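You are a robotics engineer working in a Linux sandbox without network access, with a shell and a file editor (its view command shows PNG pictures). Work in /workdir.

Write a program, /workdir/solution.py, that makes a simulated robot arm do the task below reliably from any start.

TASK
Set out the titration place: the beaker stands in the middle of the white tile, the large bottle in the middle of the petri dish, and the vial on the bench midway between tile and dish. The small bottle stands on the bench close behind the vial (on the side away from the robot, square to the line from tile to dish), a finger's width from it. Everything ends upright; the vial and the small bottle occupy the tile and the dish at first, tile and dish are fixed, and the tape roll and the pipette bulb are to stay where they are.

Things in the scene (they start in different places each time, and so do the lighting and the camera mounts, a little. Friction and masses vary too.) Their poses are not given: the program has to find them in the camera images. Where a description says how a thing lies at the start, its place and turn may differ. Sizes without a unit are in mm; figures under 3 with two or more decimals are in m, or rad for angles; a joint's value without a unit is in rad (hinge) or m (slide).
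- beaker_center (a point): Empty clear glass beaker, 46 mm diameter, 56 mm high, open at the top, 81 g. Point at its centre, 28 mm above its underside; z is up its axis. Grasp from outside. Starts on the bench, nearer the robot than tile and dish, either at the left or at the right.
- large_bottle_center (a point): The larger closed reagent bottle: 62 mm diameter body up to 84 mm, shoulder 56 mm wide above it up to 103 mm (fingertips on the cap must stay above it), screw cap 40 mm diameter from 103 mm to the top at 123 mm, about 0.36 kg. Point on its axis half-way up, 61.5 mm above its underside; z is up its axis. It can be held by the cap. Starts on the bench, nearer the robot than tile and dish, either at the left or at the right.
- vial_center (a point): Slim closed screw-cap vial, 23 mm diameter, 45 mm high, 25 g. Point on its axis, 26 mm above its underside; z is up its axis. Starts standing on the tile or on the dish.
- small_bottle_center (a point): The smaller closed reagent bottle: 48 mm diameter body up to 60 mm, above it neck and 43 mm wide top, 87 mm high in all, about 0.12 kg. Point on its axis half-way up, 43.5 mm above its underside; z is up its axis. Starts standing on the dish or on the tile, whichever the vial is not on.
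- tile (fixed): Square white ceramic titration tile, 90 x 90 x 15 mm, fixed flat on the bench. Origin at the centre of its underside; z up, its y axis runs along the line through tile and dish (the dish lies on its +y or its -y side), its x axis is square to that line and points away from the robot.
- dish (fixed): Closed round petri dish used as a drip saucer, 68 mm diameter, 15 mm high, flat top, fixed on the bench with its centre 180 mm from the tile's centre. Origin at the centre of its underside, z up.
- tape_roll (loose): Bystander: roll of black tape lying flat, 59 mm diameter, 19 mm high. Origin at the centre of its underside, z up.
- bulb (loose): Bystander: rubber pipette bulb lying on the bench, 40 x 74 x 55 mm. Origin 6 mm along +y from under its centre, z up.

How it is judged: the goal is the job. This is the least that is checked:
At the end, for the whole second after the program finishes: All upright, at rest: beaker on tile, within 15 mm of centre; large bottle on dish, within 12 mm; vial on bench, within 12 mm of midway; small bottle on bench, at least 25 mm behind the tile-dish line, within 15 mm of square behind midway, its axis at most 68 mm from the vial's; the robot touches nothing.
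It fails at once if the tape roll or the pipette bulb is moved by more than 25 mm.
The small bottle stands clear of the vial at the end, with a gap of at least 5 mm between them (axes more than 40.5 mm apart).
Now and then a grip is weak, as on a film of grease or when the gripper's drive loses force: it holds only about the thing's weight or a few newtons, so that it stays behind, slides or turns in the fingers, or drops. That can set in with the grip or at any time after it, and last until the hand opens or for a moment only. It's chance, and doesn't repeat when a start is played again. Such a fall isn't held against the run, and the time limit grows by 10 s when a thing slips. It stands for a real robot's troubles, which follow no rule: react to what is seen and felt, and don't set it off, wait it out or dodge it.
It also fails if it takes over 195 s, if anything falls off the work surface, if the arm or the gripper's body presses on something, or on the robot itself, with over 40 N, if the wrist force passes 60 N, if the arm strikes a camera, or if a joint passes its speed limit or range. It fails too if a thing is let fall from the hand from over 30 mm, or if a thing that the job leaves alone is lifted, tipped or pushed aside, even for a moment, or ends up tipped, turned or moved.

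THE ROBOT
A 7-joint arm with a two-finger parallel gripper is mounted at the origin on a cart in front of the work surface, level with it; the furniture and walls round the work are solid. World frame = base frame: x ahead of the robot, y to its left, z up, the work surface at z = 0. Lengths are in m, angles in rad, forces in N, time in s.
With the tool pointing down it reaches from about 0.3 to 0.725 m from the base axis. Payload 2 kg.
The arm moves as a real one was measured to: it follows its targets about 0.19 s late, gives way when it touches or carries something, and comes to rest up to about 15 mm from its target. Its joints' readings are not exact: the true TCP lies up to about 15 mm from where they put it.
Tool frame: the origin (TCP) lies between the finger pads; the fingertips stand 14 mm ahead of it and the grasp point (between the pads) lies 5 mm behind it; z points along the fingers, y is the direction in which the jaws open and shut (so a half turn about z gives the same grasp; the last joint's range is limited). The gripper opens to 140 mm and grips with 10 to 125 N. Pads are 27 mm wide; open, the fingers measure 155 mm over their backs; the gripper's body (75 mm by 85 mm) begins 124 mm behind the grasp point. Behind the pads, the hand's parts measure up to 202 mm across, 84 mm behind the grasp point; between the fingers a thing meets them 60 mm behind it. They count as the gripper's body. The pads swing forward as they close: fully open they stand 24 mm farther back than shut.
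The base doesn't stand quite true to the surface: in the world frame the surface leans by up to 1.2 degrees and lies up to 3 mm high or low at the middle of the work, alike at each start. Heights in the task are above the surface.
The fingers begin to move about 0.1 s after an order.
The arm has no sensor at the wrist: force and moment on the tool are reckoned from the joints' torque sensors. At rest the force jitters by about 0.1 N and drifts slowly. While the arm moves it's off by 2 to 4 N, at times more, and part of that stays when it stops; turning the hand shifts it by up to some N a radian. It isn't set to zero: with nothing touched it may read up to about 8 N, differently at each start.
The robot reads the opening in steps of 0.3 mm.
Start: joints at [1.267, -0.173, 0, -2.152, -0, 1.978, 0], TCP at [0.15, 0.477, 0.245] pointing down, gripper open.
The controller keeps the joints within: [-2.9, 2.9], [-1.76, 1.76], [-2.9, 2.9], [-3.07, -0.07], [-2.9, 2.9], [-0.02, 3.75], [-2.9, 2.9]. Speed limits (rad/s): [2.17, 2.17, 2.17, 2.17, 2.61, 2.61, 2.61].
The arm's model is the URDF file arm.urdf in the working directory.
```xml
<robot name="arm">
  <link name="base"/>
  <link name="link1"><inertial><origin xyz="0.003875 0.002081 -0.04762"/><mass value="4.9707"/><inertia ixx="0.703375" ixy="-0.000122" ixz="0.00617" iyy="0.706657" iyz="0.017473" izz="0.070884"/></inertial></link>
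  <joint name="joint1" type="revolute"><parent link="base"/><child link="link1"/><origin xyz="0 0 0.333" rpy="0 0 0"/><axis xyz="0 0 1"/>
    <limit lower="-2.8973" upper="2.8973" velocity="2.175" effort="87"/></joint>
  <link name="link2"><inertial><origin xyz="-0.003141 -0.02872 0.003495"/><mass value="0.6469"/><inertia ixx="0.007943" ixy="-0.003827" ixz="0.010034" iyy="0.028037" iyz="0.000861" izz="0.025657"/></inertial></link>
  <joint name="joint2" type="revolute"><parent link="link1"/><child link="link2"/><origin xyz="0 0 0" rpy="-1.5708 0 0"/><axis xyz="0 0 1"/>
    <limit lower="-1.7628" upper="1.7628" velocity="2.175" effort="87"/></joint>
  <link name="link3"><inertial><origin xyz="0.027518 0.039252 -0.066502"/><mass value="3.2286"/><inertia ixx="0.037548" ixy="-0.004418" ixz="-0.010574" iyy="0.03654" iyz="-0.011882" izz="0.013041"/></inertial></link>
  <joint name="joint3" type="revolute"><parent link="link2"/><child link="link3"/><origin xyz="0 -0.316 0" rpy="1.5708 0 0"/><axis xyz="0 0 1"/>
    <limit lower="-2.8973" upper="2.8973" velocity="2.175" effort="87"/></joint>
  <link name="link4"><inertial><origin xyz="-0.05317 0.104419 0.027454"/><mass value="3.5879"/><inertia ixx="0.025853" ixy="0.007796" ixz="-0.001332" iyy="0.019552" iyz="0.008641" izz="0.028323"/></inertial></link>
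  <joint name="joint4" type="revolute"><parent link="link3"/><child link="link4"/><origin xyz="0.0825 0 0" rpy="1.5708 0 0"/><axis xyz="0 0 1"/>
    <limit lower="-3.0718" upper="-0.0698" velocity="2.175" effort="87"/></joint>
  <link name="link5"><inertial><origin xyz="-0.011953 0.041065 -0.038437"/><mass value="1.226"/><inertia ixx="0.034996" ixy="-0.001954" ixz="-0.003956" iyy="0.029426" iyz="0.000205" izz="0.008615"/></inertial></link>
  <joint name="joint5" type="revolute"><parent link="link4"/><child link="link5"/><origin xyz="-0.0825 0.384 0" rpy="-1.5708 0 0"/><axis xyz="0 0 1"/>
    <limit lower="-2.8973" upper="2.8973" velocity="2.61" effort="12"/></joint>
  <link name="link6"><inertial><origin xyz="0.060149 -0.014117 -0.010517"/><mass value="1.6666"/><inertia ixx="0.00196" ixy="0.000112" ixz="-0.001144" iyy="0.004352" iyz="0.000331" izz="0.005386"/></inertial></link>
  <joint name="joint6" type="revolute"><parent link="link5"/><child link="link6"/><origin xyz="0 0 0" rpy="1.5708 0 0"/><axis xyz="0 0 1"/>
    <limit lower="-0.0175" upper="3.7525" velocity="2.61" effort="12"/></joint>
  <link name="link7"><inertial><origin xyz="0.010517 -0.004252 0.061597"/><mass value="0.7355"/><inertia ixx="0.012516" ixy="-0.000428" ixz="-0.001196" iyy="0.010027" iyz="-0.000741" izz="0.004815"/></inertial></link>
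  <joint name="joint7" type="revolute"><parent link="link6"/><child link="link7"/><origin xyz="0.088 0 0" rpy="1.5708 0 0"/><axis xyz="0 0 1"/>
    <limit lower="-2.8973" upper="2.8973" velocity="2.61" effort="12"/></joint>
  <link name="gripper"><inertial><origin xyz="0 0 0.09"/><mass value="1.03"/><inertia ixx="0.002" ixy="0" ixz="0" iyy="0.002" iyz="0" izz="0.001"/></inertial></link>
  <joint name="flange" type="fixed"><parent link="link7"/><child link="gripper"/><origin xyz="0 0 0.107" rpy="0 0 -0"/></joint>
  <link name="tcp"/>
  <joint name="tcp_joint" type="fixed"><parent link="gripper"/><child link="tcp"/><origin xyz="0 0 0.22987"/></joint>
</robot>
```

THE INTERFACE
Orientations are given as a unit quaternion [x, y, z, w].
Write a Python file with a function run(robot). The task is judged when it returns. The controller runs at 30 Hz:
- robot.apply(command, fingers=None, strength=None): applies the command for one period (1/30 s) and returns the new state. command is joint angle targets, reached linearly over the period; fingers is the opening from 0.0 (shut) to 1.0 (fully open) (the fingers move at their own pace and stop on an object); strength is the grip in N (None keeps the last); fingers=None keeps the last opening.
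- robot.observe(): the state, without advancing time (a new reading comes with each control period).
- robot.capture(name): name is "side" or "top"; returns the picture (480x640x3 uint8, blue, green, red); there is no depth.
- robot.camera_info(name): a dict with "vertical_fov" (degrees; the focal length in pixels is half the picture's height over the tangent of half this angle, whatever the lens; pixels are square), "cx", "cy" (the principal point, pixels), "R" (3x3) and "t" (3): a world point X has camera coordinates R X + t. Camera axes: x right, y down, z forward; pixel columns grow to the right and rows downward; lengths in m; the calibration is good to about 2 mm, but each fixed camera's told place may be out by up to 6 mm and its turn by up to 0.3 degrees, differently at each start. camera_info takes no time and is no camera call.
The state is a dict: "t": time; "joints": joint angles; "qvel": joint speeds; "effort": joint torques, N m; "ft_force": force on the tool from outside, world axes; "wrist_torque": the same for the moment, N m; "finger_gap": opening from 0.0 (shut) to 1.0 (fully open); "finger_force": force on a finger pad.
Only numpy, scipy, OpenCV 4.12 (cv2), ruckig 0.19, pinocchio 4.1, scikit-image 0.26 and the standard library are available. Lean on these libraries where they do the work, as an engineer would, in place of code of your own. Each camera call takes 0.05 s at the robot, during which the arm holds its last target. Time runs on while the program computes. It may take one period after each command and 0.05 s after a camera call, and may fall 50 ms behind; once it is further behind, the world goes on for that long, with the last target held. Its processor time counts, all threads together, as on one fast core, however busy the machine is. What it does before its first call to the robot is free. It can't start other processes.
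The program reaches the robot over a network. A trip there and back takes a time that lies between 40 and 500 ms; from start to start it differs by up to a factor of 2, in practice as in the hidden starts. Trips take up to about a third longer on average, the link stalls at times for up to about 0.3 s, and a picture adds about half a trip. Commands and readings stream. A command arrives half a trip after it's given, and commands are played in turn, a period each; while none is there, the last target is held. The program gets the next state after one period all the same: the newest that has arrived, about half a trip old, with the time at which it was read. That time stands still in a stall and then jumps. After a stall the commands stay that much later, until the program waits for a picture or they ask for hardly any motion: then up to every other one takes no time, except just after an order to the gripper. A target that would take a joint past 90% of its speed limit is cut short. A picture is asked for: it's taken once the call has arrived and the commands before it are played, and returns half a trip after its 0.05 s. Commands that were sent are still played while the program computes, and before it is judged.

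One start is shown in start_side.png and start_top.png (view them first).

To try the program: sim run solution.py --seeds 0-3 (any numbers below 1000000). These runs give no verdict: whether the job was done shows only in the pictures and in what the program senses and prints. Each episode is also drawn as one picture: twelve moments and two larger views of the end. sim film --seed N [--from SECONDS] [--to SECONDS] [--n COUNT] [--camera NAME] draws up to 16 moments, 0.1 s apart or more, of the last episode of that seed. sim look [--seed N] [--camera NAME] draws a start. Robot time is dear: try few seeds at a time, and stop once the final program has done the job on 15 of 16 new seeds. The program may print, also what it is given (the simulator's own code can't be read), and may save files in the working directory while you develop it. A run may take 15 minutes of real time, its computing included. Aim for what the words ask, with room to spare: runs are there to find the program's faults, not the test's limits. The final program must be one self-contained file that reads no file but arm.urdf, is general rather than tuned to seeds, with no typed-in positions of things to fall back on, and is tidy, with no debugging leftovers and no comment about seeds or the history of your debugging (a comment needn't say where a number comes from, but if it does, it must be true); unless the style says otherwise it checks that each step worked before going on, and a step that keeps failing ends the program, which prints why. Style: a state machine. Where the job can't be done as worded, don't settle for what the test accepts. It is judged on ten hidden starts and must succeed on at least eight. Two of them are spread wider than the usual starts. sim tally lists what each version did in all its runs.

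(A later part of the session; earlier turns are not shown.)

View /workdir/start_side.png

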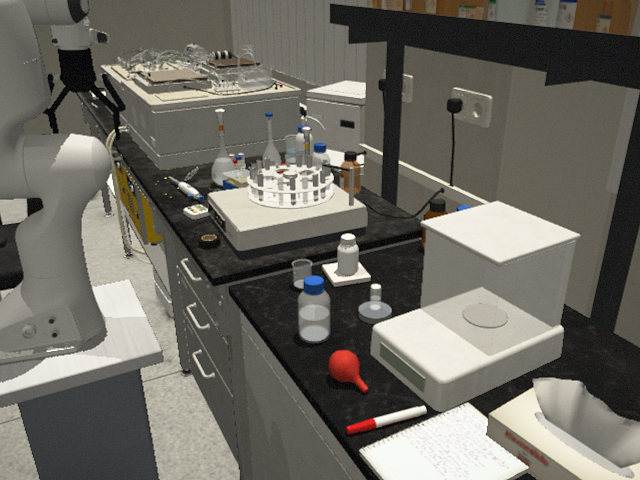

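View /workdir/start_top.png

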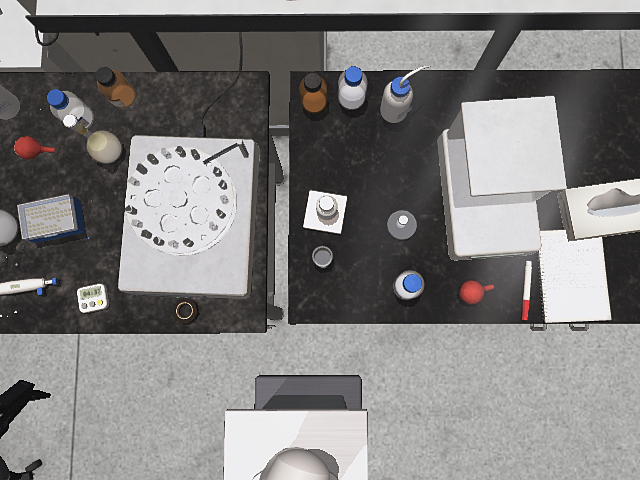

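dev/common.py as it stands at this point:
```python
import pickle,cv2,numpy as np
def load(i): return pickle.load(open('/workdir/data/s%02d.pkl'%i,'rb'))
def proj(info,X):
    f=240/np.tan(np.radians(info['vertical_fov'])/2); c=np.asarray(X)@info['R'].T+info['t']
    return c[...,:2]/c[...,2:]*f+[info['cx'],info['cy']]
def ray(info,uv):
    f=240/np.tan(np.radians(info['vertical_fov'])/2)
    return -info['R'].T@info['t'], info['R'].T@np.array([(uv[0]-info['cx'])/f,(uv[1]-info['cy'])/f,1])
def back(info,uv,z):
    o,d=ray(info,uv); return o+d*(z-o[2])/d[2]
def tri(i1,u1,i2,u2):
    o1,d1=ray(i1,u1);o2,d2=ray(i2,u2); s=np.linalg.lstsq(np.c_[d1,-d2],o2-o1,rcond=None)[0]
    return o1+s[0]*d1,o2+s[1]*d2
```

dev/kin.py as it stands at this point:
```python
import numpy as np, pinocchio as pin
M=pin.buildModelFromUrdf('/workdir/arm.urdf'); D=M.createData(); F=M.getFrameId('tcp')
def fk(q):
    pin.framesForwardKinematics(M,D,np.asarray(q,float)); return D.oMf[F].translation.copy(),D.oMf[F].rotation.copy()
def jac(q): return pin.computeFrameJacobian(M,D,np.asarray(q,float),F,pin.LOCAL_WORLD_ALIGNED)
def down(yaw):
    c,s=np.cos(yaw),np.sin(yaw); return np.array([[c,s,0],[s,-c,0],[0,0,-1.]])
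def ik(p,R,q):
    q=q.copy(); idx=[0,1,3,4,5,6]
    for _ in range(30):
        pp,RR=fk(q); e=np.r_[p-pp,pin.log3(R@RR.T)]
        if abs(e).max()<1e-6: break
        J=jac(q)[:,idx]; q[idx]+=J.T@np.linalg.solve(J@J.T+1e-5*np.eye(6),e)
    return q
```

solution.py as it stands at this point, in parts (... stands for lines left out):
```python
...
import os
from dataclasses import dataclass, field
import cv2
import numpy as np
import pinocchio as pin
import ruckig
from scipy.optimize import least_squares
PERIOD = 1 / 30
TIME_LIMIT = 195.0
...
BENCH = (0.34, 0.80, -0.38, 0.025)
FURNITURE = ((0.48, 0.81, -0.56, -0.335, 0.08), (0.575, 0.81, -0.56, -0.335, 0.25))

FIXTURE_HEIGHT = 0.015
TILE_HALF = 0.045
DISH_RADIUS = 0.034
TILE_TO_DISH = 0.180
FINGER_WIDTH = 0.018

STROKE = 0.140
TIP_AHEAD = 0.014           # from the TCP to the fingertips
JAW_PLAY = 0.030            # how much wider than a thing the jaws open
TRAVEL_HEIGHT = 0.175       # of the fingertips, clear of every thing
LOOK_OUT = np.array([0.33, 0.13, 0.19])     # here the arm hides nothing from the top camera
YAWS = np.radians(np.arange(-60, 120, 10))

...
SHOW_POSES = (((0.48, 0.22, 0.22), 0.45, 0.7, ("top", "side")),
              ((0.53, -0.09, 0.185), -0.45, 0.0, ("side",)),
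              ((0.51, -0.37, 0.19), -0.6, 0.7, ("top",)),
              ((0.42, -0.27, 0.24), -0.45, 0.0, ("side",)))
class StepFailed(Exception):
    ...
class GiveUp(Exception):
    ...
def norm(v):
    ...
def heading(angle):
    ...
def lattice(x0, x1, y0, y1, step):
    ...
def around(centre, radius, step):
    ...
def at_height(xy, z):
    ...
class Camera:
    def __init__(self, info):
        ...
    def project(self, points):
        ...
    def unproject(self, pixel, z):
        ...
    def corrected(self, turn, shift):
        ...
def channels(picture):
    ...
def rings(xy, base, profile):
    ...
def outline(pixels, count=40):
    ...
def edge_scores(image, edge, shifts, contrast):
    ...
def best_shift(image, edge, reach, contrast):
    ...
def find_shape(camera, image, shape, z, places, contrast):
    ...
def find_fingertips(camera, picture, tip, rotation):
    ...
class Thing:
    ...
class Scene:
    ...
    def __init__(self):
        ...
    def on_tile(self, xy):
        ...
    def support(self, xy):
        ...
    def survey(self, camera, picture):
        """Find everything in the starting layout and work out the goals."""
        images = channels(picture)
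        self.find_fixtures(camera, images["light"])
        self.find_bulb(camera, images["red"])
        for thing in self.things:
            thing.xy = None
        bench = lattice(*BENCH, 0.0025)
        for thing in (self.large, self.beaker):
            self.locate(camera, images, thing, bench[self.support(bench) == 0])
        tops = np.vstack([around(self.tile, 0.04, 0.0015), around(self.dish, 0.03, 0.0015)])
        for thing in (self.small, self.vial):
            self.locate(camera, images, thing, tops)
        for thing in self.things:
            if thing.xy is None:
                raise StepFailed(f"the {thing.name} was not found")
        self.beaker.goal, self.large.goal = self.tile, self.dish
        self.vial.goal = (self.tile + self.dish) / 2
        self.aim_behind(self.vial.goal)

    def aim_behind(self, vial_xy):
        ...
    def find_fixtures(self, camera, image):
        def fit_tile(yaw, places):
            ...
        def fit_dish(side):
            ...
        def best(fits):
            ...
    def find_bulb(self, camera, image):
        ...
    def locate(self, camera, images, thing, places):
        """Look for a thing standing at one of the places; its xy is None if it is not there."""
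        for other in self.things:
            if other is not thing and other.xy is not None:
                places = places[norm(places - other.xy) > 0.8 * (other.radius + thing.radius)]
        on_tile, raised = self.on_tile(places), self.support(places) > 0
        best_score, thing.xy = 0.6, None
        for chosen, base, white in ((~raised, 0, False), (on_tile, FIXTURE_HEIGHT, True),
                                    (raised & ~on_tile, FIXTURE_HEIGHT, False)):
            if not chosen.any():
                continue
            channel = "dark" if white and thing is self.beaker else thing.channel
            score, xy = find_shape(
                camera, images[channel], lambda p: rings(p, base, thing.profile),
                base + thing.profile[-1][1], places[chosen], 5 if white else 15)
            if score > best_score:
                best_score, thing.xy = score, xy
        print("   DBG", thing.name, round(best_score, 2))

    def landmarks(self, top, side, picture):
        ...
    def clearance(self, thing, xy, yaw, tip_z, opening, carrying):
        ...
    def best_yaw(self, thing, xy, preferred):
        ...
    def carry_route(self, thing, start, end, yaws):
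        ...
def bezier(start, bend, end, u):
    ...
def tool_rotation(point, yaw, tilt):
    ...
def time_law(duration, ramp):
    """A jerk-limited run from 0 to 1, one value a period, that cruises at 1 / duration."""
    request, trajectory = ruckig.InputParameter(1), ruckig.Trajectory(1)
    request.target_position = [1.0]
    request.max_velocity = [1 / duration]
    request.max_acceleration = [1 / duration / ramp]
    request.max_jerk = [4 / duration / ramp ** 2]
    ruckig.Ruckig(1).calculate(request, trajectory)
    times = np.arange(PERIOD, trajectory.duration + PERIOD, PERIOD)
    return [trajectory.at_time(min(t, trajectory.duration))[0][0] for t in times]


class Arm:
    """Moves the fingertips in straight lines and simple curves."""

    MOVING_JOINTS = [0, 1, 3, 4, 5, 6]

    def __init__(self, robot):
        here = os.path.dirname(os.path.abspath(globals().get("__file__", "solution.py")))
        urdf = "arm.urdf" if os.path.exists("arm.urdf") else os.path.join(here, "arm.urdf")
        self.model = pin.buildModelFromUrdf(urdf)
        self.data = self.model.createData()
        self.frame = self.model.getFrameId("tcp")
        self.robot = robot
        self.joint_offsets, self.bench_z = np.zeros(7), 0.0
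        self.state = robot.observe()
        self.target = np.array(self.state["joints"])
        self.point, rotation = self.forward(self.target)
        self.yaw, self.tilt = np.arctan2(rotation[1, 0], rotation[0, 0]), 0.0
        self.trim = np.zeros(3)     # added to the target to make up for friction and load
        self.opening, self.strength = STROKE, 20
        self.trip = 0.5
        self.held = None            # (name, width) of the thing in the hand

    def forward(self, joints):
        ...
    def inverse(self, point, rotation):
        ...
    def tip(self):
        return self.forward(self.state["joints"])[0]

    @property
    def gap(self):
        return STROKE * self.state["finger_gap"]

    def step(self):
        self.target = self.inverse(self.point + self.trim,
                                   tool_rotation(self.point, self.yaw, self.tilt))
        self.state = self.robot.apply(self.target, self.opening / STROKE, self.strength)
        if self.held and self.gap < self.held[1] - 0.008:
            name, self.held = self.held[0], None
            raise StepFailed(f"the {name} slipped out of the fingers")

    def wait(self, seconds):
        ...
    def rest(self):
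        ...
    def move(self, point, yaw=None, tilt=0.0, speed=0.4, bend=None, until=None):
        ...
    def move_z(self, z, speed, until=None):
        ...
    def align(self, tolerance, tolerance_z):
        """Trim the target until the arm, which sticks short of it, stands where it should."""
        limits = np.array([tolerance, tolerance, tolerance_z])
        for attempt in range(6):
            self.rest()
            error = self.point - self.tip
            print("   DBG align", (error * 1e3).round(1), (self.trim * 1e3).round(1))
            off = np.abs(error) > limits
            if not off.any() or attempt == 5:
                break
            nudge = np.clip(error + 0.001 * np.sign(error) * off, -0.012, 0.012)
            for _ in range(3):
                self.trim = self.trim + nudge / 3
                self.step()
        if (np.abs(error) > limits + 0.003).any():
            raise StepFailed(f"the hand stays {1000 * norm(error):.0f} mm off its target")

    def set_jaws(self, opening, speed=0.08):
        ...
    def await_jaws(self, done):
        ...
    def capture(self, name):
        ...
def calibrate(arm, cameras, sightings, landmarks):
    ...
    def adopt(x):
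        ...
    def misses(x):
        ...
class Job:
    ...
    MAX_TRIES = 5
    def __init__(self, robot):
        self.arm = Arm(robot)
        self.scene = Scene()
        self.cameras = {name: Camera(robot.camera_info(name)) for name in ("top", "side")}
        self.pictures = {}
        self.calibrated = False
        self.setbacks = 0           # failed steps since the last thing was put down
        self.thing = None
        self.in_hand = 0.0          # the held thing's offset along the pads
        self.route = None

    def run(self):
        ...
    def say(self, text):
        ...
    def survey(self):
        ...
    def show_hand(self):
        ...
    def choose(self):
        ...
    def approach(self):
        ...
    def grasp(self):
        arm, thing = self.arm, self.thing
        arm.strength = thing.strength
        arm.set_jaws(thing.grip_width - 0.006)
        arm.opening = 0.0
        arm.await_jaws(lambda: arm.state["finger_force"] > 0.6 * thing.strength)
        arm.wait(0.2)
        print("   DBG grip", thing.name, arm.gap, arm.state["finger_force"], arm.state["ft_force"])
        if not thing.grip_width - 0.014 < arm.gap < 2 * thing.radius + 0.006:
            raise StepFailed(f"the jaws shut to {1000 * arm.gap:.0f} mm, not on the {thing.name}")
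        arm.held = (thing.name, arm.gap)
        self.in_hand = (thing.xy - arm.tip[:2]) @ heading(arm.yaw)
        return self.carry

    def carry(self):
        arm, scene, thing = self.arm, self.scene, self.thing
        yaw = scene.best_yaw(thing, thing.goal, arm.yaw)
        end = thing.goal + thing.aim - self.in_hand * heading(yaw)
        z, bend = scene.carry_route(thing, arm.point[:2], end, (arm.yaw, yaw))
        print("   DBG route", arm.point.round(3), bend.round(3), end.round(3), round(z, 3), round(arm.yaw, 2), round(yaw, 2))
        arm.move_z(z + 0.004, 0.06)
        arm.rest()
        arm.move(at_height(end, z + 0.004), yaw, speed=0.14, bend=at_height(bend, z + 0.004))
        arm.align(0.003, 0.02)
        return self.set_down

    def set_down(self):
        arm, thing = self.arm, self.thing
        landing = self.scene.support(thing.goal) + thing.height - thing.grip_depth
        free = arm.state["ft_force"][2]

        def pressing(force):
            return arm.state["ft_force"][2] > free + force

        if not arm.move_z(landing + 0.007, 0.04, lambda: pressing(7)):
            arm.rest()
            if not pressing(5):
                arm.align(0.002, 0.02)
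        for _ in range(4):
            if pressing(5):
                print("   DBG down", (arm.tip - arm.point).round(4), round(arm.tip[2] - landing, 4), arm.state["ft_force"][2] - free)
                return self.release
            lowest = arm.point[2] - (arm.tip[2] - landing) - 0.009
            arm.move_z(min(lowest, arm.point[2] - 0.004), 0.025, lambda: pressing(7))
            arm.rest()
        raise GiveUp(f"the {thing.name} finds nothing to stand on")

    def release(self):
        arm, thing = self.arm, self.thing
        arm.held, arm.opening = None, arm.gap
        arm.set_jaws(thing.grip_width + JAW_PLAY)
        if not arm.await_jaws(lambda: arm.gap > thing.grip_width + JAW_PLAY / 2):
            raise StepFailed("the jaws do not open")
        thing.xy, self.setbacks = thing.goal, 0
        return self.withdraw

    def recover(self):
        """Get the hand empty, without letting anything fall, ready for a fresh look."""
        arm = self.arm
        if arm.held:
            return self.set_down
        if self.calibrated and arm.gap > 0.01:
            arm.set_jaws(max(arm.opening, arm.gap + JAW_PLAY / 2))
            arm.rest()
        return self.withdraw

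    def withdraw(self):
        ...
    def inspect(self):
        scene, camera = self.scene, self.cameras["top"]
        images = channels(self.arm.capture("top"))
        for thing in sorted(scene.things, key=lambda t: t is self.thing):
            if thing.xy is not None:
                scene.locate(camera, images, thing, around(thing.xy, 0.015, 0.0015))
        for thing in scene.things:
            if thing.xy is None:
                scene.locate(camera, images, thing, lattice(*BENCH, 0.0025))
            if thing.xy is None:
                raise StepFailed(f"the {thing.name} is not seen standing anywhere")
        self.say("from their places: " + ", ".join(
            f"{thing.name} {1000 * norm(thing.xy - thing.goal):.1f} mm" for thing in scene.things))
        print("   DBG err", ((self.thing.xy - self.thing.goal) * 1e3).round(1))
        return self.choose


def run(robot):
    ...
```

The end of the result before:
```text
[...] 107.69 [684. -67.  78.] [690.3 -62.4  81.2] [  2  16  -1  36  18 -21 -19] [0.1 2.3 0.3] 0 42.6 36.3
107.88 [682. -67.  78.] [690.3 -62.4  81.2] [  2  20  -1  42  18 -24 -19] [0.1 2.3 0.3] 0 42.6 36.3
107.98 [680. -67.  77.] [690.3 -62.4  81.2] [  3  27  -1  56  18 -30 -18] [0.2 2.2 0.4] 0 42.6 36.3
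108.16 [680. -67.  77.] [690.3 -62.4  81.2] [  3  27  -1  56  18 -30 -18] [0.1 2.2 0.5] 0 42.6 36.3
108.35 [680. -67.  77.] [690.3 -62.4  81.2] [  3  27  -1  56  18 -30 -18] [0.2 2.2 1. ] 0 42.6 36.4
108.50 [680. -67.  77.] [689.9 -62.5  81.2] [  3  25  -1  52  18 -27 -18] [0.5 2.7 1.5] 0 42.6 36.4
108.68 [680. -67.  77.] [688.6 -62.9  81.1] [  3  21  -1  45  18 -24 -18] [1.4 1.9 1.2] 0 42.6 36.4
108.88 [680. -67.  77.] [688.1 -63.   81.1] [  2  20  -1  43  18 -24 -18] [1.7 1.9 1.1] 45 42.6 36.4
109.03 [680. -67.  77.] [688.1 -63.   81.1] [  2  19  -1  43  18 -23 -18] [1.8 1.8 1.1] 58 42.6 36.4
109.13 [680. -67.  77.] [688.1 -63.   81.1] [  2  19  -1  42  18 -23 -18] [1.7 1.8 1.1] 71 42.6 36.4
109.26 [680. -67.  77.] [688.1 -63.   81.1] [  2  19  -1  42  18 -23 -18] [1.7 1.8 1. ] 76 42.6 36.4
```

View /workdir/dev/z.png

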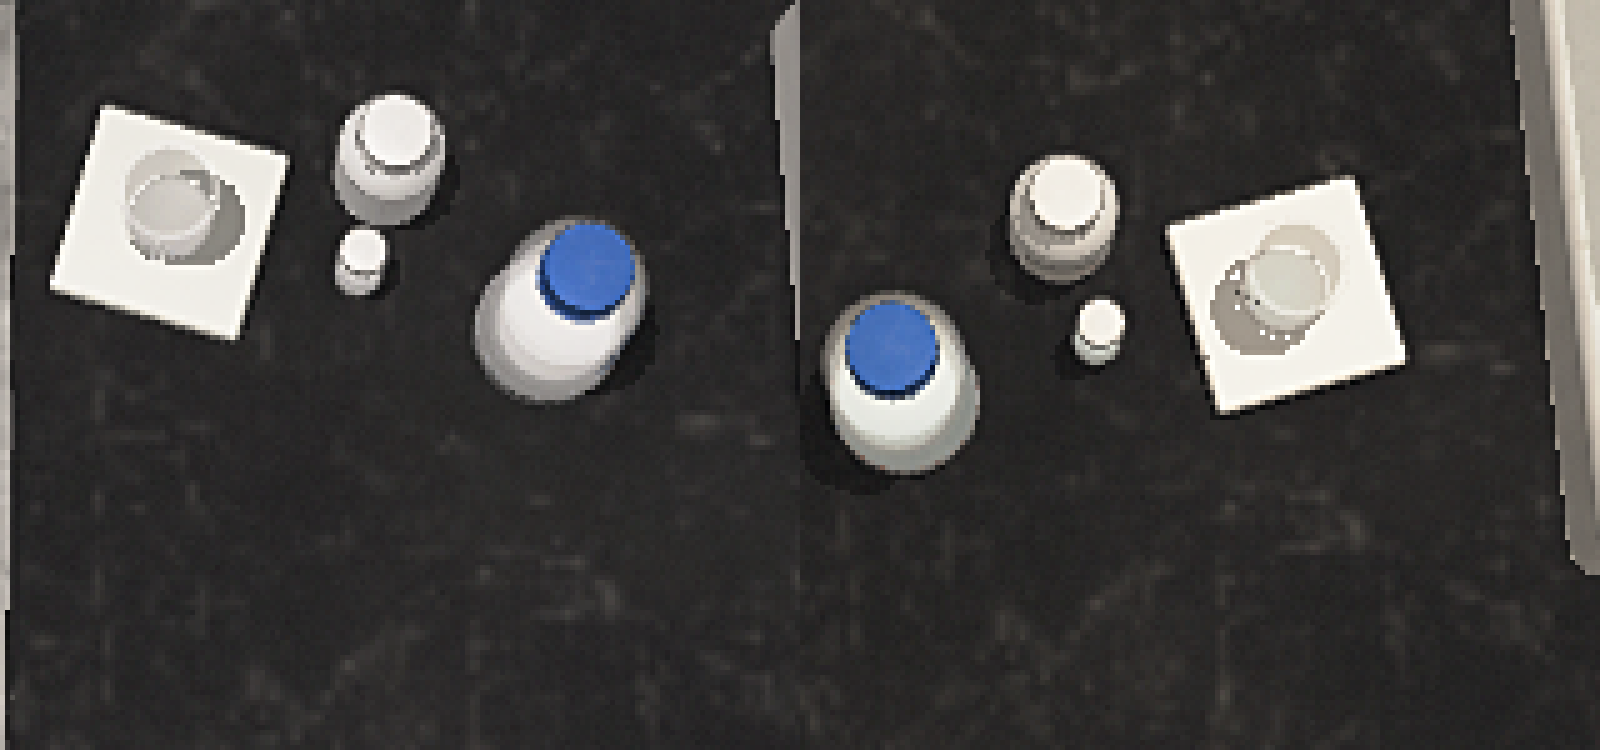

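```bash
cd /workdir/dev; cat > fr.py <<'E'
from common import *
from kin import *
import sys
from scipy.optimize import least_squares
def samples(s):
    d=pickle.load(open('../data/r%d.pkl'%s,'rb')); L=d['log']
    Q=np.array([l[0] for l in L]);X=np.array([l[2]['joints'] for l in L]);V=np.array([l[2]['qvel'] for l in L]);F=np.array([l[2]['finger_force'] for l in L]); G=np.array([l[1] for l in L])
    out=[];i=45
    while i<len(L):
        if np.ptp(Q[i-18:i+1],axis=0).max()<2e-4 and abs(V[i-2:i+1]).max()<.015 and np.ptp(X[i-30:i],axis=0).max()>.005 and (F[i]<1 or F[i]<45 and abs(fk(Q[i])[0][2]-fk(X[i])[0][2])<.004):
            sg=np.zeros(7)
            for j in range(7):
                dx=X[i,j]-X[i-25:i,j]; k=np.nonzero(abs(dx)>.002)[0]
                if len(k): sg[j]=np.sign(dx[k[-1]])
            out.append((Q[i]-X[i],jac(X[i]),sg)); i+=25
        i+=1
    return out
KQ=np.array([40,30,50,25,35,25,10.])
for s in map(int,sys.argv[1:]):
    S=samples(s); print('seed',s,len(S))
    for kx,kr in ((400,15),(750,15),(1000,15),(750,30)):
        T=np.array([(np.diag(KQ)+J.T@np.diag([kx]*3+[kr]*3)@J)@e for e,J,sg in S]); SG=np.array([x[2] for x in S]); r=''
        for j in range(7):
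            m=SG[:,j]!=0
            if m.sum()>2:
                c=np.linalg.lstsq(np.c_[SG[m,j],np.ones(m.sum())],T[m,j],rcond=None)[0]; r+=' | %.2f %+.2f ~%.2f n%d'%(*c,np.std(T[m,j]-c[0]*SG[m,j]),m.sum())
            else: r+=' | max %.2f'%abs(T[:,j]).max()
        print(kx,kr,r)
E
python3 fr.py 0 1
```

```text
seed 0 27
400 15  | 0.26 -0.24 ~0.42 n8 | -0.48 -0.14 ~0.51 n25 | 0.57 +0.09 ~0.10 n3 | 0.94 +1.03 ~0.99 n22 | max 1.56 | 0.83 +0.16 ~0.40 n21 | 0.39 +0.01 ~0.02 n7
750 15  | 0.29 -0.44 ~0.87 n8 | -1.17 +0.02 ~0.93 n25 | 0.74 +0.13 ~0.01 n3 | 1.38 +1.71 ~1.63 n22 | max 2.05 | 0.93 +0.29 ~0.76 n21 | 0.39 +0.01 ~0.02 n7
1000 15  | 0.30 -0.58 ~1.20 n8 | -1.66 +0.13 ~1.25 n25 | 0.87 +0.16 ~0.05 n3 | 1.69 +2.19 ~2.08 n22 | max 2.40 | 1.00 +0.39 ~1.03 n21 | 0.39 +0.01 ~0.02 n7
750 30  | 0.29 -0.40 ~0.80 n8 | -1.23 -0.06 ~0.94 n25 | 0.70 +0.02 ~0.08 n3 | 1.26 +1.78 ~1.70 n22 | max 2.40 | 1.09 +0.33 ~0.80 n21 | 0.61 -0.02 ~0.05 n7
seed 1 21
400 15  | 0.16 -0.08 ~0.36 n6 | 0.01 -0.76 ~0.41 n21 | 0.56 +0.11 ~0.11 n3 | 0.38 +0.91 ~0.54 n19 | max 0.80 | 0.95 +0.24 ~0.20 n20 | 0.29 +0.11 ~0.18 n6
750 15  | 0.07 -0.06 ~0.58 n6 | -0.10 -1.19 ~0.71 n21 | 0.66 +0.23 ~0.02 n3 | 0.51 +1.54 ~0.89 n19 | max 0.97 | 1.15 +0.44 ~0.44 n20 | 0.29 +0.11 ~0.18 n6
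1000 15  | 0.00 -0.05 ~0.73 n6 | -0.17 -1.49 ~0.97 n21 | 0.74 +0.31 ~0.04 n3 | 0.61 +1.98 ~1.15 n19 | max 1.15 | 1.30 +0.58 ~0.62 n20 | 0.29 +0.11 ~0.18 n6
750 30  | 0.07 -0.12 ~0.66 n6 | -0.20 -1.24 ~0.73 n21 | 0.65 +0.09 ~0.09 n3 | 0.33 +1.58 ~0.94 n19 | max 1.18 | 1.33 +0.49 ~0.44 n20 | 0.46 +0.14 ~0.28 n6
```

```bash
cd /workdir/dev; cat > fr2.py <<'E'
from common import *
from kin import *
import sys
np.set_printoptions(linewidth=200,suppress=True,precision=2)
def rows(L,n):
    Q=np.array([l[0] for l in L]);X=np.array([l[-1]['joints'] for l in L]);V=np.array([l[-1]['qvel'] for l in L]);F=np.array([l[-1]['finger_force'] for l in L]);T=np.array([l[-1]['t'] for l in L])
    for i in range(30,len(L)-2):
        if np.ptp(Q[i-n:i+2],axis=0).max()<3e-4 and (F[i]<1 or F[i]<45 and fk(X[i])[0][2]-fk(Q[i])[0][2]<.003) and T[i+1]>T[i]>T[i-1] and T[i+1]-T[i-1]<.15:
            J=jac(X[i]);e=Q[i]-X[i];A=J[:3].T@J[:3];B=J[3:].T@J[3:];a=pin.crba(M,D,X[i])@((V[i+1]-V[i-1])/(T[i+1]-T[i-1]))
            yield e,V[i],A@e,B@e,A@V[i],B@V[i],a
KQ=np.array([40,30,50,25,35,25,10.])
for s,n in zip(sys.argv[1::2],sys.argv[2::2]):
    R=list(rows(pickle.load(open('../data/r%s.pkl'%s,'rb'))['log'],int(n)))
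    A=[];y=[];jj=[]
    for e,v,Ae,Be,Av,Bv,a in R:
        for j in range(7):
            if abs(v[j])>.012:
                I=np.eye(7)[j]; A.append(np.r_[-Ae[j],-Be[j],Av[j],Bv[j],a[j],I*v[j],I*np.sign(v[j])]); y.append(KQ[j]*e[j]); jj.append(j)
    A=np.array(A);y=np.array(y);jj=np.array(jj)
    x=np.linalg.lstsq(A,y,rcond=None)[0]; r=A@x-y
    print(s,len(y),'kx,kr,dx,dr,m',x[:5],'\n D',x[5:12],'\n tau',x[12:19],'\n res',np.array([r[jj==j].std() if (jj==j).any() else 0 for j in range(7)]),np.bincount(jj))
E
python3 fr2.py 0 20 1 16; which gcc cc g++
```

```text
0 413 kx,kr,dx,dr,m [-21.27  -4.14 -12.66   2.24   0.41] 
 D [   9.86    4.34    2.16    3.94 -141.5     1.95   -0.6 ] 
 tau [0.33 0.66 0.7  0.72 1.9  0.43 0.1 ] 
 res [0.13 0.22 0.07 0.13 0.28 0.14 0.04] [  7 153  11 118   3 107  14]
1 386 kx,kr,dx,dr,m [-4.66 -7.66 -6.07  0.77  0.28] 
 D [ 5.32  4.38  7.11  4.02 10.37  2.23  1.19] 
 tau [ 0.47  0.36  0.56  0.71 -0.38  0.39  0.01] 
 res [0.09 0.16 0.19 0.17 0.14 0.17 0.03] [ 12 126  13  64  11 137  23]
which: no gcc in (/usr/local/sbin:/usr/local/bin:/usr/sbin:/usr/bin:/sbin:/bin)
which: no cc in (/usr/local/sbin:/usr/local/bin:/usr/sbin:/usr/bin:/sbin:/bin)
which: no g++ in (/usr/local/sbin:/usr/local/bin:/usr/sbin:/usr/bin:/sbin:/bin)
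```

```bash
cd /workdir/dev; cat > fr3.py <<'E'
from common import *
from kin import *
import sys
np.set_printoptions(linewidth=200,suppress=True,precision=1)
E=[];SG=[]
for s,n in ((0,19),(1,15)):
    L=pickle.load(open('../data/r%d.pkl'%s,'rb'))['log']
    Q=np.array([l[0] for l in L]);X=np.array([l[2]['joints'] for l in L]);V=np.array([l[2]['qvel'] for l in L]);F=np.array([l[2]['finger_force'] for l in L])
    sg=np.zeros(7);last=-99
    for i in range(45,len(L)):
        sg=np.clip(sg+(Q[i]-Q[i-1])/.02,-1,1)
        if np.ptp(Q[i-n:i+1],axis=0).max()<2e-4 and abs(V[i-1:i+1]).max()<.02 and i>last+25 and (F[i]<1 or F[i]<45 and fk(X[i])[0][2]-fk(Q[i])[0][2]<.003):
            last=i;E.append((Q[i]-X[i])*1e3);SG.append(sg); print(s,i,sg,E[-1],(fk(Q[i])[0]-fk(X[i])[0])*1e3)
E=np.array(E);SG=np.array(SG)
for js in ([1,3,5],[0,6]):
  for j in (js if js[0] else [0,2,4,6]):
    A=np.c_[SG[:,js],np.ones(len(E))];c=np.linalg.lstsq(A,E[:,j],rcond=None)[0];print(j+1,c,np.std(E[:,j]).round(1),np.std(A@c-E[:,j]).round(1))
E
python3 fr3.py
```

```text
0 67 [-0.  0.  0. -0. -0.  0.  0.] [-9.4  4.2 15.3 -4.7 -0.7 25.  12.1] [2.  2.1 2. ]
0 140 [-1.  1.  0.  1.  0. -1.  1.] [ -4.8   5.6   8.1  21.5  -0.  -28.3  18.9] [-0.2  1.8  4.4]
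0 207 [-1.  1.  0. -1.  0.  1. -1.] [ -8.1   1.4   7.6  -6.5  -0.5  25.4 -12.9] [ 1.4 -1.5  2.5]
0 278 [ 1.  1.  0.  1.  0. -1. -1.] [  4.   13.1  -2.1  27.8  -0.1 -29.9 -14.5] [0.7 0.7 4. ]
0 390 [ 1.   1.   0.  -1.  -0.9  1.  -1. ] [  3.9  -9.7  -2.8 -12.6 -18.2  18.8  -9. ] [ 1.2 -4.2  2.6]
0 416 [ 0.6  1.   0.  -0.3 -0.9  0.5 -1. ] [ -3.3  -4.5  -1.2   1.7 -18.2   7.6 -12.9] [ 1.6 -8.4  4.6]
0 475 [ 0.6  1.   0.  -1.  -0.9  1.  -1. ] [ -3.4  -3.3  -0.3 -10.9 -18.5  21.1 -11.2] [ 0.2 -6.9 -0.6]
0 501 [ 0.5  1.   0.  -1.  -0.9  1.  -1. ] [ -4.7  -0.5   0.4 -11.2 -18.6  23.2 -11.7] [-0.2 -7.1 -2.5]
0 527 [ 0.5  1.   0.  -1.  -0.9  1.  -1. ] [ -4.2  -1.7   0.4 -11.2 -18.6  22.1 -11.3] [-0.2 -6.8 -1.8]
0 584 [ 0.5 -0.8  0.  -0.2 -0.9 -1.  -1. ] [ -4.2  -9.3   0.4   4.2 -18.3 -24.1 -11.2] [-5.8 -4.9  6. ]
0 637 [ 1.  -0.8  0.  -0.4 -0.9 -0.9  1. ] [ -1.5 -11.6  -0.4   0.6 -18.3 -22.1  21.9] [-5.3 -4.2  6.1]
0 667 [ 1.  -1.   0.  -1.  -0.9 -1.   1. ] [  2.2 -27.4   0.2 -27.3 -18.3 -11.3  24.4] [-10.7   0.    4.9]
0 704 [ 1.  -1.   0.  -1.  -0.9 -0.4  1. ] [  4.8 -30.    0.2 -31.6 -18.1   1.1  26. ] [-7.7  1.2  5.8]
0 730 [ 1.  -0.3  0.   0.1 -0.9 -0.9  1. ] [  6.6 -15.6   0.2  -7.4 -18.1  -8.4  27.5] [-2.4  1.1  6.4]
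0 756 [ 1.   0.4  0.   1.  -0.9 -1.   1. ] [  3.9  -1.3   0.2  14.9 -18.1 -18.7  25.1] [ 1.  -1.5  6. ]
0 817 [ 1.   1.   0.  -0.1 -0.9  1.   1. ] [  3.8  -2.3   0.2  -7.9 -18.5  19.4  25.4] [ 2.8 -1.7 -0.1]
0 870 [ 1.   1.   0.   1.  -0.9  1.   1. ] [  3.4  11.6   0.2  16.4 -18.6   9.4  25. ] [ 7.8 -3.1  0.4]
0 901 [ 0.9  1.   0.   1.  -0.9  0.4  0.9] [  3.1  17.5   0.2  26.8 -18.6  -3.2  24.6] [ 7.1 -3.2 -0.2]
0 1162 [-1.   1.   0.  -1.  -0.9  1.  -1. ] [  0.4 -10.5   2.7 -12.5 -18.   17.   -9.2] [ 2.  -2.7  3. ]
0 1217 [-1.   1.   0.  -1.  -0.9  1.  -1. ] [  0.3  -4.5   2.7 -12.2 -18.3  20.5  -8.4] [ 2.1 -2.4 -0.6]
0 1243 [-1.   1.   0.  -0.4 -0.9  0.9 -1. ] [ -4.8   3.7   2.7  -1.  -18.2  16.7 -12.3] [ 3.7 -6.1 -1.4]
0 1275 [-1.   1.   0.   0.1 -0.9  0.7 -1. ] [ -4.6   9.7   2.7   9.8 -18.3  12.3 -11.5] [ 5.8 -6.2 -1. ]
0 1301 [-1.   1.   0.   0.1 -0.9  0.7 -1. ] [ -4.    9.3   2.7   9.8 -18.3  12.  -10.9] [ 5.9 -5.8 -0.7]
0 1355 [-1.  -0.4  0.   1.  -0.9 -1.  -1. ] [ -3.9 -10.3   2.7   9.3 -18.2 -27.9 -10.7] [-3.6 -5.   8.9]
0 1426 [-1.  -0.8  0.  -1.  -0.9  0.2 -1. ] [ -2.9 -16.2   2.7 -13.7 -18.6  -8.9 -11.8] [-6.3 -3.9  4.5]
0 1466 [-0.9 -1.   0.  -1.  -0.9  1.  -0.9] [ -0.5 -32.1   2.7 -36.6 -18.4   8.4  -9.1] [-6.5 -1.9  6.6]
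0 1521 [-0.9  0.6  0.  -1.  -0.9  1.  -0.9] [ -0.5  -6.8   2.7 -11.1 -18.6  19.7  -9. ] [ 2.5 -3.8  1.6]
0 1547 [-0.9  0.6  0.  -1.  -0.9  1.  -0.9] [ -0.5  -7.1   2.7 -11.  -18.6  18.7  -9. ] [ 2.3 -3.7  1.7]
0 1580 [-0.8  1.   0.   1.  -0.9 -0.  -0.8] [  1.4  15.9   2.7  32.  -18.8  -2.2  -7.1] [ 8.9 -4.   3.4]
0 1611 [-0.7  1.   0.   1.  -0.9 -1.  -0.7] [  1.1  18.    2.7  39.2 -18.7 -21.5  -5.4] [ 4.9 -3.3  3.4]
0 1637 [-0.7 -0.2  0.  -1.  -0.9 -0.2 -0.7] [  0.2  -7.7   2.7  -2.4 -18.8  -6.2  -6.1] [-1.9 -2.4  4. ]
0 1669 [-0.8 -1.   0.  -1.  -0.9  0.6 -0.8] [ -0.8 -32.2   2.7 -36.2 -18.7   9.6  -6.9] [-5.6 -2.1  7.4]
0 1701 [-0.8 -1.   0.  -1.  -0.9  0.6 -0.8] [ -1.7 -32.6   2.7 -38.  -18.6  10.6  -8. ] [-6.3 -2.7  6.8]
0 1748 [-0.8 -0.1  0.  -1.  -0.9  1.  -0.8] [ -1.8 -14.1   2.7 -32.7 -18.7  31.8  -7.9] [-1.4 -3.7 -2.1]
0 1782 [-0.8 -0.1  0.  -1.  -0.9  1.  -0.8] [ -1.8 -14.1   2.7 -24.5 -18.7  22.5  -7.9] [-0.9 -3.8  0.9]
0 1963 [-1.   1.   0.  -1.  -0.7  1.  -1. ] [ -3.7  -5.6   4.5  -8.9 -15.4  20.2  -9.9] [ 1.1 -4.4  0.7]
0 1989 [-1.   1.   0.  -0.3 -0.7  0.9 -1. ] [-11.1   6.1   4.5   5.1 -15.5  14.7 -14.9] [ 1.5 -9.2  0.7]
0 2046 [-1.   1.   0.  -1.  -0.8  1.  -1. ] [-10.3  -2.6   4.5 -10.  -15.7  22.8 -13.1] [-0.9 -6.6 -0.9]
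0 2072 [-1.   1.   0.  -1.  -0.8  1.  -1. ] [-10.3  -2.7   4.5 -10.  -15.7  22.2 -13. ] [-1.1 -6.5 -0.9]
0 2571 [-1.   1.   0.  -1.  -0.7  1.  -1. ] [ -0.1  -5.7   3.4  -8.3 -15.3  18.5  -7.1] [ 2.7 -1.5  0.9]
0 2628 [-1.   1.   0.  -1.  -0.8  1.  -1. ] [ -0.1  -0.6   3.   -9.2 -15.9  22.2  -6.4] [ 2.  -1.  -1.2]
0 2654 [-1.   1.   0.  -1.  -0.8  1.  -1. ] [ -0.1  -0.6   2.9  -9.2 -15.9  21.6  -6.4] [ 1.8 -1.  -1.2]
0 2717 [-1.  -1.   0.   0.4 -0.7 -1.  -1. ] [ -0.1 -17.3   2.8   4.3 -15.3 -27.   -6.6] [-2.7 -0.8  7.2]
0 2808 [ 1.   1.   0.   1.  -0.9 -1.   1. ] [  4.5  13.3   0.5  33.7 -18.3 -29.7  25.7] [ 2.9 -1.   3.7]
0 2852 [ 1.   1.   0.   0.3 -0.9  1.   1. ] [  4.4  13.7   0.5  17.1 -18.5  10.   25.7] [ 8.1 -1.4 -0.6]
0 2878 [ 1.   1.   0.   0.3 -0.9  1.   1. ] [  4.4  13.6   0.5  17.1 -18.5   9.9  25.6] [ 8.1 -1.4 -0.6]
0 2909 [ 0.9  1.   0.   1.  -0.9  0.1  0.9] [  3.   20.2   0.5  29.1 -18.5  -7.3  24.2] [ 6.2 -2.3 -1.3]
0 2935 [ 0.8  0.4  0.  -0.1 -0.9  0.6  0.8] [  1.4   7.7   0.5   6.5 -18.5   2.4  22.6] [ 1.8 -3.  -2. ]
0 2961 [ 0.8 -0.2  0.  -1.  -0.9  1.   0.8] [ -0.3  -4.3   0.5 -15.  -18.5  12.1  21. ] [-2.4 -3.7 -2.7]
0 3134 [ 1.  -1.   0.  -1.  -0.6 -1.   1. ] [  8.5 -20.7  -5.2 -12.6 -13.5  -5.7  21.7] [-3.9 -3.2  1. ]
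0 3160 [ 1.  -1.   0.  -1.  -0.6 -1.   1. ] [  8.5 -20.7  -5.2 -12.6 -13.5  -5.7  21.6] [-3.9 -3.2  1. ]
0 3186 [ 1.  -1.   0.  -1.  -0.6 -1.   1. ] [  8.5 -20.7  -5.2 -12.6 -13.5  -5.7  21.6] [-3.9 -3.2  1. ]
0 3212 [ 1.  -1.   0.  -1.  -0.6 -1.   1. ] [  8.5 -20.7  -5.2 -12.6 -13.5  -5.7  21.6] [-3.9 -3.2  1. ]
0 3238 [ 1.  -1.   0.  -1.  -0.6 -1.   1. ] [  8.5 -20.7  -5.2 -12.6 -13.5  -5.7  21.6] [-3.9 -3.2  1. ]
0 3264 [ 1.  -1.   0.  -1.  -0.6 -1.   1. ] [  8.5 -20.7  -5.2 -12.6 -13.5  -5.7  21.7] [-3.9 -3.2  1. ]
0 3290 [ 1.  -1.   0.  -1.  -0.6 -1.   1. ] [  8.5 -20.7  -5.2 -12.6 -13.5  -5.7  21.6] [-3.9 -3.2  1. ]
0 3316 [ 1.  -1.   0.  -1.  -0.6 -1.   1. ] [  8.5 -20.7  -5.2 -12.5 -13.5  -5.7  21.7] [-3.9 -3.2  1. ]
1 65 [-0.  0.  0. -0. -0.  0.  0.] [-9.2  4.2 15.3 -4.7 -0.7 25.1 12. ] [2.  2.2 2. ]
1 135 [-1.  1.  0.  1.  0. -1.  1.] [ -4.7   5.6   8.1  21.6  -0.  -28.4  19. ] [-0.2  1.8  4.4]
1 200 [-1.  1.  0. -1.  0.  1. -1.] [ -9.    1.8   8.1  -6.6  -0.5  25.3 -13.2] [ 1.1 -1.7  2.2]
1 268 [ 1.  1.  0.  1.  0. -1. -1.] [  4.1  13.2  -2.1  27.9  -0.1 -29.9 -14.5] [0.7 0.7 4. ]
1 357 [ 1.   1.   0.  -1.  -0.5  1.   1. ] [  1.4  -9.6  -1.8 -12.4 -11.3  19.2  19.5] [ 1.5 -3.6  2.6]
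1 409 [ 1.   1.   0.  -1.  -0.6  1.   1. ] [  1.4  -3.   -1.8 -10.7 -11.8  21.9  19.8] [ 1.6 -3.5 -0.7]
1 435 [ 0.7  1.   0.  -0.3 -0.6  0.8  0.7] [ -3.9   7.    2.    4.  -11.7  16.5  13.9] [ 4.  -5.3 -1.4]
1 462 [ 0.7  1.   0.  -0.3 -0.6  0.8  0.7] [ -3.9   7.    2.1   3.8 -11.7  15.4  13.9] [ 3.6 -5.1 -1.6]
1 512 [ 0.7 -0.8  0.   0.5 -0.5 -1.   0.7] [ -3.8  -4.8   2.2   5.  -11.5 -21.3  13.8] [-4.5 -2.   3.5]
1 538 [ 0.7 -0.8  0.   0.5 -0.5 -1.   0.7] [ -3.8  -4.8   2.2   5.  -11.5 -20.3  13.8] [-4.2 -2.2  3.6]
1 724 [-1.   1.   0.  -1.  -0.5  1.  -1. ] [ -0.5  -9.7   3.1 -12.5 -11.4  19.3 -10.6] [ 2.3 -1.7  2.6]
1 776 [-1.   1.   0.  -1.  -0.6  1.  -1. ] [ -0.5  -3.    3.1 -10.8 -11.8  22.1 -10.1] [ 2.4 -1.5 -0.7]
1 802 [-1.   1.   0.  -1.  -0.6  1.  -1. ] [ -0.5  -3.2   3.1 -10.8 -11.8  21.1 -10.1] [ 2.1 -1.4 -0.7]
1 849 [-1.  -0.8  0.  -0.2 -0.5 -1.  -1. ] [ -0.5  -9.3   3.1   4.5 -11.5 -23.6  -9.9] [-3.4  0.6  6. ]
1 905 [ 1.  -1.   0.  -1.  -0.5  1.   1. ] [ -0.8 -27.6   0.5 -33.4 -10.8  23.5  20.5] [-3.1 -1.6  4.6]
1 957 [ 1.   1.   0.  -1.  -0.5  1.   1. ] [ -0.9  -2.8   0.5 -10.3 -11.3  22.6  20.7] [ 2.2 -2.7 -0.5]
1 996 [ 0.7  1.   0.  -0.2 -0.5  0.8  0.7] [ -5.    8.1   1.5   5.6 -11.2  16.5  15.7] [ 5.2 -5.3 -1. ]
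1 1022 [ 0.7  1.   0.   0.5 -0.5  0.5  0.7] [ -4.   15.4   1.8  18.9 -11.3  10.2  15.6] [ 8.3 -5.3 -0.5]
1 1258 [-1.   1.   0.  -1.  -0.5  1.  -1. ] [ -1.   -9.4   3.1 -10.6  -9.8  18.5 -11. ] [ 2.7 -1.2  2.4]
1 1309 [-1.   1.   0.  -1.  -0.5  1.  -1. ] [ -1.   -3.7   3.1 -11.3 -10.2  23.2 -10.6] [ 2.6 -0.9 -0.6]
1 1335 [-1.   1.   0.  -0.3 -0.5  0.9 -1. ] [ -2.4   6.6   3.1   2.7 -10.2  17.6 -11.3] [ 5.6 -2.  -1. ]
1 1361 [-1.   1.   0.  -0.3 -0.5  0.9 -1. ] [ -2.4   6.8   3.    2.3 -10.2  16.5 -11.2] [ 5.  -2.  -1.4]
1 1405 [-1.  -0.9  0.   0.9 -0.5 -1.  -1. ] [ -2.4 -14.7   3.    6.8 -10.  -26.  -11.1] [-2.3 -1.3  9.2]
1 1464 [-1.   1.   0.   1.  -0.5 -1.  -1. ] [ -1.7  12.3   3.   33.6 -11.1 -28.5 -11.1] [ 3.2 -2.3  4.7]
1 1515 [-1.   1.   0.  -0.6 -0.5  1.  -1. ] [ -1.8  -0.3   3.    1.3 -11.4  16.1 -10.9] [ 5.7 -2.7  2.4]
1 1554 [-1.   1.   0.   0.3 -0.5  0.4 -1. ] [ -3.5   5.4   3.   18.5 -11.3   3.6 -12.4] [ 8.2 -4.4  5.2]
1 1623 [-1.   1.   0.  -0.2 -0.5  1.  -1. ] [ -3.5   7.9   2.9   7.1 -11.5  15.3 -12. ] [ 6.  -4.  -0.6]
1 1782 [-1.   1.   0.  -1.  -0.3  1.  -1. ] [ -1.9  -5.2   3.6  -8.7  -7.6  19.6 -12. ] [ 2.5 -2.1  0.2]
1 1831 [-1.   1.   0.  -1.  -0.4  1.  -1. ] [ -1.8  -2.1   3.6 -10.1  -7.8  22.6 -11.5] [ 2.2 -1.7 -1.3]
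1 2165 [ 0.8  1.   0.  -0.2 -0.5  1.   0.8] [  0.5   5.8  -1.1   4.9 -10.   15.1  18.4] [ 6.1 -3.1  0.3]
1 2332 [-1.   1.   0.  -1.  -0.4  1.  -1. ] [ -4.4  -5.6   4.6  -8.1  -8.9  18.6 -11.7] [ 1.7 -2.9  1.1]
1 2384 [-1.   1.   0.  -1.  -0.4  1.  -1. ] [ -4.4  -0.2   4.5  -8.8  -9.5  22.1 -11.1] [ 1.3 -2.2 -1.2]
1 2413 [-1.   1.   0.  -1.  -0.4  1.  -1. ] [ -4.4   0.1   4.4  -8.8  -9.5  20.2 -11. ] [ 0.6 -1.8 -1.6]
1 2465 [-1.  -1.   0.   0.3 -0.4 -1.  -1. ] [ -4.4 -15.2   4.3   5.2  -8.9 -26.9 -11.3] [-2.9  0.2  7.1]
1 2547 [ 1.   1.   0.   1.  -0.5 -1.   1. ] [  2.1  12.2  -1.1  31.1 -11.2 -28.1  21.6] [ 2.2 -2.8  3.4]
1 2587 [ 1.   1.   0.   0.3 -0.5  1.   1. ] [  2.1   9.3  -1.1  16.3 -11.4   9.   21.4] [ 7.7 -4.7  2.1]
1 2636 [ 0.8  1.   0.   1.  -0.5 -0.1  0.8] [ -1.7  14.6   0.2  28.7 -11.5 -13.3  17.6] [ 4.6 -5.4  2. ]
1 2678 [ 0.7 -0.5  0.  -1.  -0.5  0.8  0.7] [ -4.4 -16.8   1.8 -20.1 -11.5   4.2  14.9] [-5.6 -2.2  2.5]
1 2704 [ 0.7 -1.   0.  -1.  -0.5  1.   0.7] [ -4.4 -29.5   2.  -31.8 -11.4   8.7  14.7] [-6.6 -1.6  6. ]
1 2859 [ 1.  -1.   0.  -1.  -0.3 -1.   1. ] [  9.  -25.3  -6.4 -13.5  -6.4  -6.6  18.2] [-4.6 -1.6  2.2]
1 2885 [ 1.  -1.   0.  -1.  -0.3 -1.   1. ] [  9.  -25.3  -6.4 -13.4  -6.4  -6.6  18.2] [-4.6 -1.6  2.2]
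1 2911 [ 1.  -1.   0.  -1.  -0.3 -1.   1. ] [  9.  -25.3  -6.4 -13.4  -6.4  -6.6  18.2] [-4.6 -1.6  2.2]
1 2937 [ 1.  -1.   0.  -1.  -0.3 -1.   1. ] [  9.  -25.3  -6.4 -13.4  -6.4  -6.6  18.2] [-4.6 -1.6  2.2]
1 2963 [ 1.  -1.   0.  -1.  -0.3 -1.   1. ] [  9.  -25.3  -6.4 -13.4  -6.4  -6.6  18.2] [-4.6 -1.6  2.3]
1 2989 [ 1.  -1.   0.  -1.  -0.3 -1.   1. ] [  9.  -25.3  -6.4 -13.4  -6.4  -6.6  18.2] [-4.6 -1.6  2.3]
1 3015 [ 1.  -1.   0.  -1.  -0.3 -1.   1. ] [  9.  -25.3  -6.4 -13.4  -6.4  -6.6  18.2] [-4.6 -1.6  2.3]
2 [10.7  8.3  0.1 -4.9] 13.5 4.7
4 [11.  13.1 -7.6  0.9] 16.7 5.1
6 [ 1.8 -8.5 13.9 -2.3] 17.6 5.9
1 [ 2.3  1.1 -0.1] 5.0 4.0
3 [-3.4  0.6  1.3] 4.0 2.9
5 [ -1.5   1.8 -12.8] 5.4 5.3
7 [-0.2 16.5  5.4] 15.5 2.4
```

```bash
cd /workdir; python3 - <<'E'
s=open('solution.py').read()
def rep(a,b):
    global s
    assert s.count(a)==1,(a,s.count(a)); s=s.replace(a,b)
rep('''    MOVING_JOINTS = [0, 1, 3, 4, 5, 6]
''','''    MOVING_JOINTS = [0, 1, 3, 4, 5, 6]
    # Friction stops each joint (row) short of its target by this much, according to the
    # direction in which each joint (column) last moved.
    STICTION = 1e-3 * np.array([[5, 0, 0, 0, 0, 0, 0],
                                [0, 9.5, 0, 7.5, 0, 0, 0],
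                                [0, 0, 0, 0, 0, 0, 0],
                                [0, 10, 0, 12, 0, -7, 0],
                                [0, 0, 0, 0, 12, 0, 0],
                                [0, 1.5, 0, -8, 0, 13, 0],
                                [0, 0, 0, 0, 0, 0, 14]])
    DROOP = 1e-3 * np.array([0, -4.5, 0, 1, 0, -2, 0])
''')
rep('''        self.trim = np.zeros(3)     # added to the target to make up for friction and load
''','''        self.directions = np.zeros(7)
        self.trim = np.zeros(3)     # added to the target to make up for the error that is left
''')
rep('''        self.target = self.inverse(self.point + self.trim,
                                   tool_rotation(self.point, self.yaw, self.tilt))
        self.state = self.robot.apply(self.target, self.opening / STROKE, self.strength)
''','''        target = self.inverse(self.point + self.trim,
                              tool_rotation(self.point, self.yaw, self.tilt))
        self.directions = np.clip(self.directions + (target - self.target) / 0.005, -1, 1)
        self.target = target
        command = target + self.STICTION @ self.directions + self.DROOP
        self.state = self.robot.apply(command, self.opening / STROKE, self.strength)
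''')
rep('''            nudge = np.clip(error + 0.001 * np.sign(error) * off, -0.012, 0.012)
            for _ in range(3):
                self.trim = self.trim + nudge / 3
''','''            nudge = np.clip(error * off, -0.012, 0.012)
            for _ in range(6):
                self.trim = self.trim + nudge / 6
''')
rep('''        self.in_hand = (thing.xy - arm.tip[:2]) @ heading(arm.yaw)
        return self.carry

    def carry(self):
''','''        self.in_hand = (thing.xy - arm.tip[:2]) @ heading(arm.yaw)
        return self.lift

    def lift(self):
''')
rep('''        arm.move_z(z + 0.004, 0.06)
        arm.rest()
        arm.move(at_height(end, z + 0.004), yaw, speed=0.14, bend=at_height(bend, z + 0.004))
        arm.align(0.003, 0.02)
''','''        self.route = at_height(bend, z), at_height(end, z), yaw
        if not arm.grip_is_weak():
            arm.move_z(z, 0.06, arm.grip_is_weak)
            arm.rest()
        if arm.grip_is_weak():
            raise StepFailed(f"the grip on the {thing.name} has gone weak")
        return self.carry

    def carry(self):
        bend, end, yaw = self.route
        self.arm.move(end, yaw, speed=0.14, bend=bend)
        self.arm.align(0.003, 0.02)
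''')
rep('''    def step(self):
''','''    def grip_is_weak(self):
        return self.state["finger_force"] < 0.4 * self.strength

    def step(self):
''')
rep("landing = self.scene.support(thing.goal) +","landing = self.scene.support(arm.point[:2]) +")
rep('''        if not arm.move_z(landing + 0.007, 0.04, lambda: pressing(7)):
            arm.rest()
            if not pressing(5):
                arm.align(0.002, 0.02)
''','''        if arm.point[2] > landing + 0.01:
            arm.move_z(landing + 0.01, 0.04, lambda: pressing(7))
            arm.rest()
            print("   DBG hover", ((arm.point - arm.tip) * 1e3).round(1))
            if not pressing(5) and norm((arm.point - arm.tip)[:2]) > 0.0035:
                arm.align(0.0025, 0.02)
''')
rep("thing.xy, self.setbacks = thing.goal, 0","thing.xy = None")
rep('''        for thing in sorted(scene.things, key=lambda t: t is self.thing):
''','''        self.thing.xy = None
        for thing in scene.things:
''')
rep("        thing.xy = None\n        return self.withdraw","        return self.withdraw")
rep('''        print("   DBG err",''','''        self.setbacks = 0
        print("   DBG err",''')
rep("# failed steps since the last thing was put down","# failed steps since everything was last seen standing")
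rep('''        if self.calibrated and arm.gap > 0.01:
            arm.set_jaws(max(arm.opening, arm.gap + JAW_PLAY / 2))
''','''        if self.thing and arm.point[2] < TRAVEL_HEIGHT:
            arm.set_jaws(self.thing.grip_width + JAW_PLAY, 0.25)
''')
rep('''            channel = "dark" if white and thing is self.beaker else thing.channel
            score, xy = find_shape(
                camera, images[channel], lambda p: rings(p, base, thing.profile),
                base + thing.profile[-1][1], places[chosen], 5 if white else 15)
''','''            channel, profile = thing.channel, thing.profile
            if white and thing is self.beaker:
                channel, profile = "dark", GLASS_ON_WHITE
            score, xy = find_shape(camera, images[channel], lambda p: rings(p, base, profile),
                                   base + profile[-1][1], places[chosen], 5 if white else 15)
''')
rep('''FINGER_WIDTH = 0.018
''','''FINGER_WIDTH = 0.018
GLASS_ON_WHITE = ((0.0205, 0.0), (0.0225, 0.056))     # the beaker's outline against the tile
''')
open('solution.py','w').write(s)
E
cd dev; cat > bk.py <<'E'
import sys; sys.path.insert(0,'/workdir')
from common import *
import solution as S
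R=pickle.load(open('res.pkl','rb'))
for prof in (((.0205,0),(.0225,.056)),((.02,0),(.021,.056)),((.0205,0),(.0205,.056)),((.019,0),(.0205,.056)),((.019,0),(.022,.056)),((.022,0),(.022,.056)),((.022,0),(.0235,.056))):
  o=[]
  for s in map(int,sys.argv[1:]):
    d=pickle.load(open('../data/r%d.pkl'%s,'rb')); c=S.Camera(d['top_info']); im=S.channels(d['pics'][-1][1])['dark']
    sc,xy=S.find_shape(c,im,lambda p:S.rings(p,.015,prof),.071,S.around(R[s]['tile'],.04,.0025),5); o.append('%.2f %s'%(sc,((xy-R[s]['tile'])*1e3).round()))
  print(prof,*o)
E
python3 bk.py 0 1
```

```text
((0.0205, 0), (0.0225, 0.056)) 0.55 [-2. -3.] 0.58 [-10.  12.]
((0.02, 0), (0.021, 0.056)) 0.55 [-1.  0.] 0.65 [1. 2.]
((0.0205, 0), (0.0205, 0.056)) 0.59 [-1. -0.] 0.67 [1. 2.]
((0.019, 0), (0.0205, 0.056)) 0.59 [-1.  1.] 0.58 [-1.  3.]
((0.019, 0), (0.022, 0.056)) 0.55 [-4. -3.] 0.57 [-0.  3.]
((0.022, 0), (0.022, 0.056)) 0.48 [ 1. -4.] 0.58 [-7. 11.]
((0.022, 0), (0.0235, 0.056)) 0.53 [ 1. -3.] 0.55 [-8. 12.]
```

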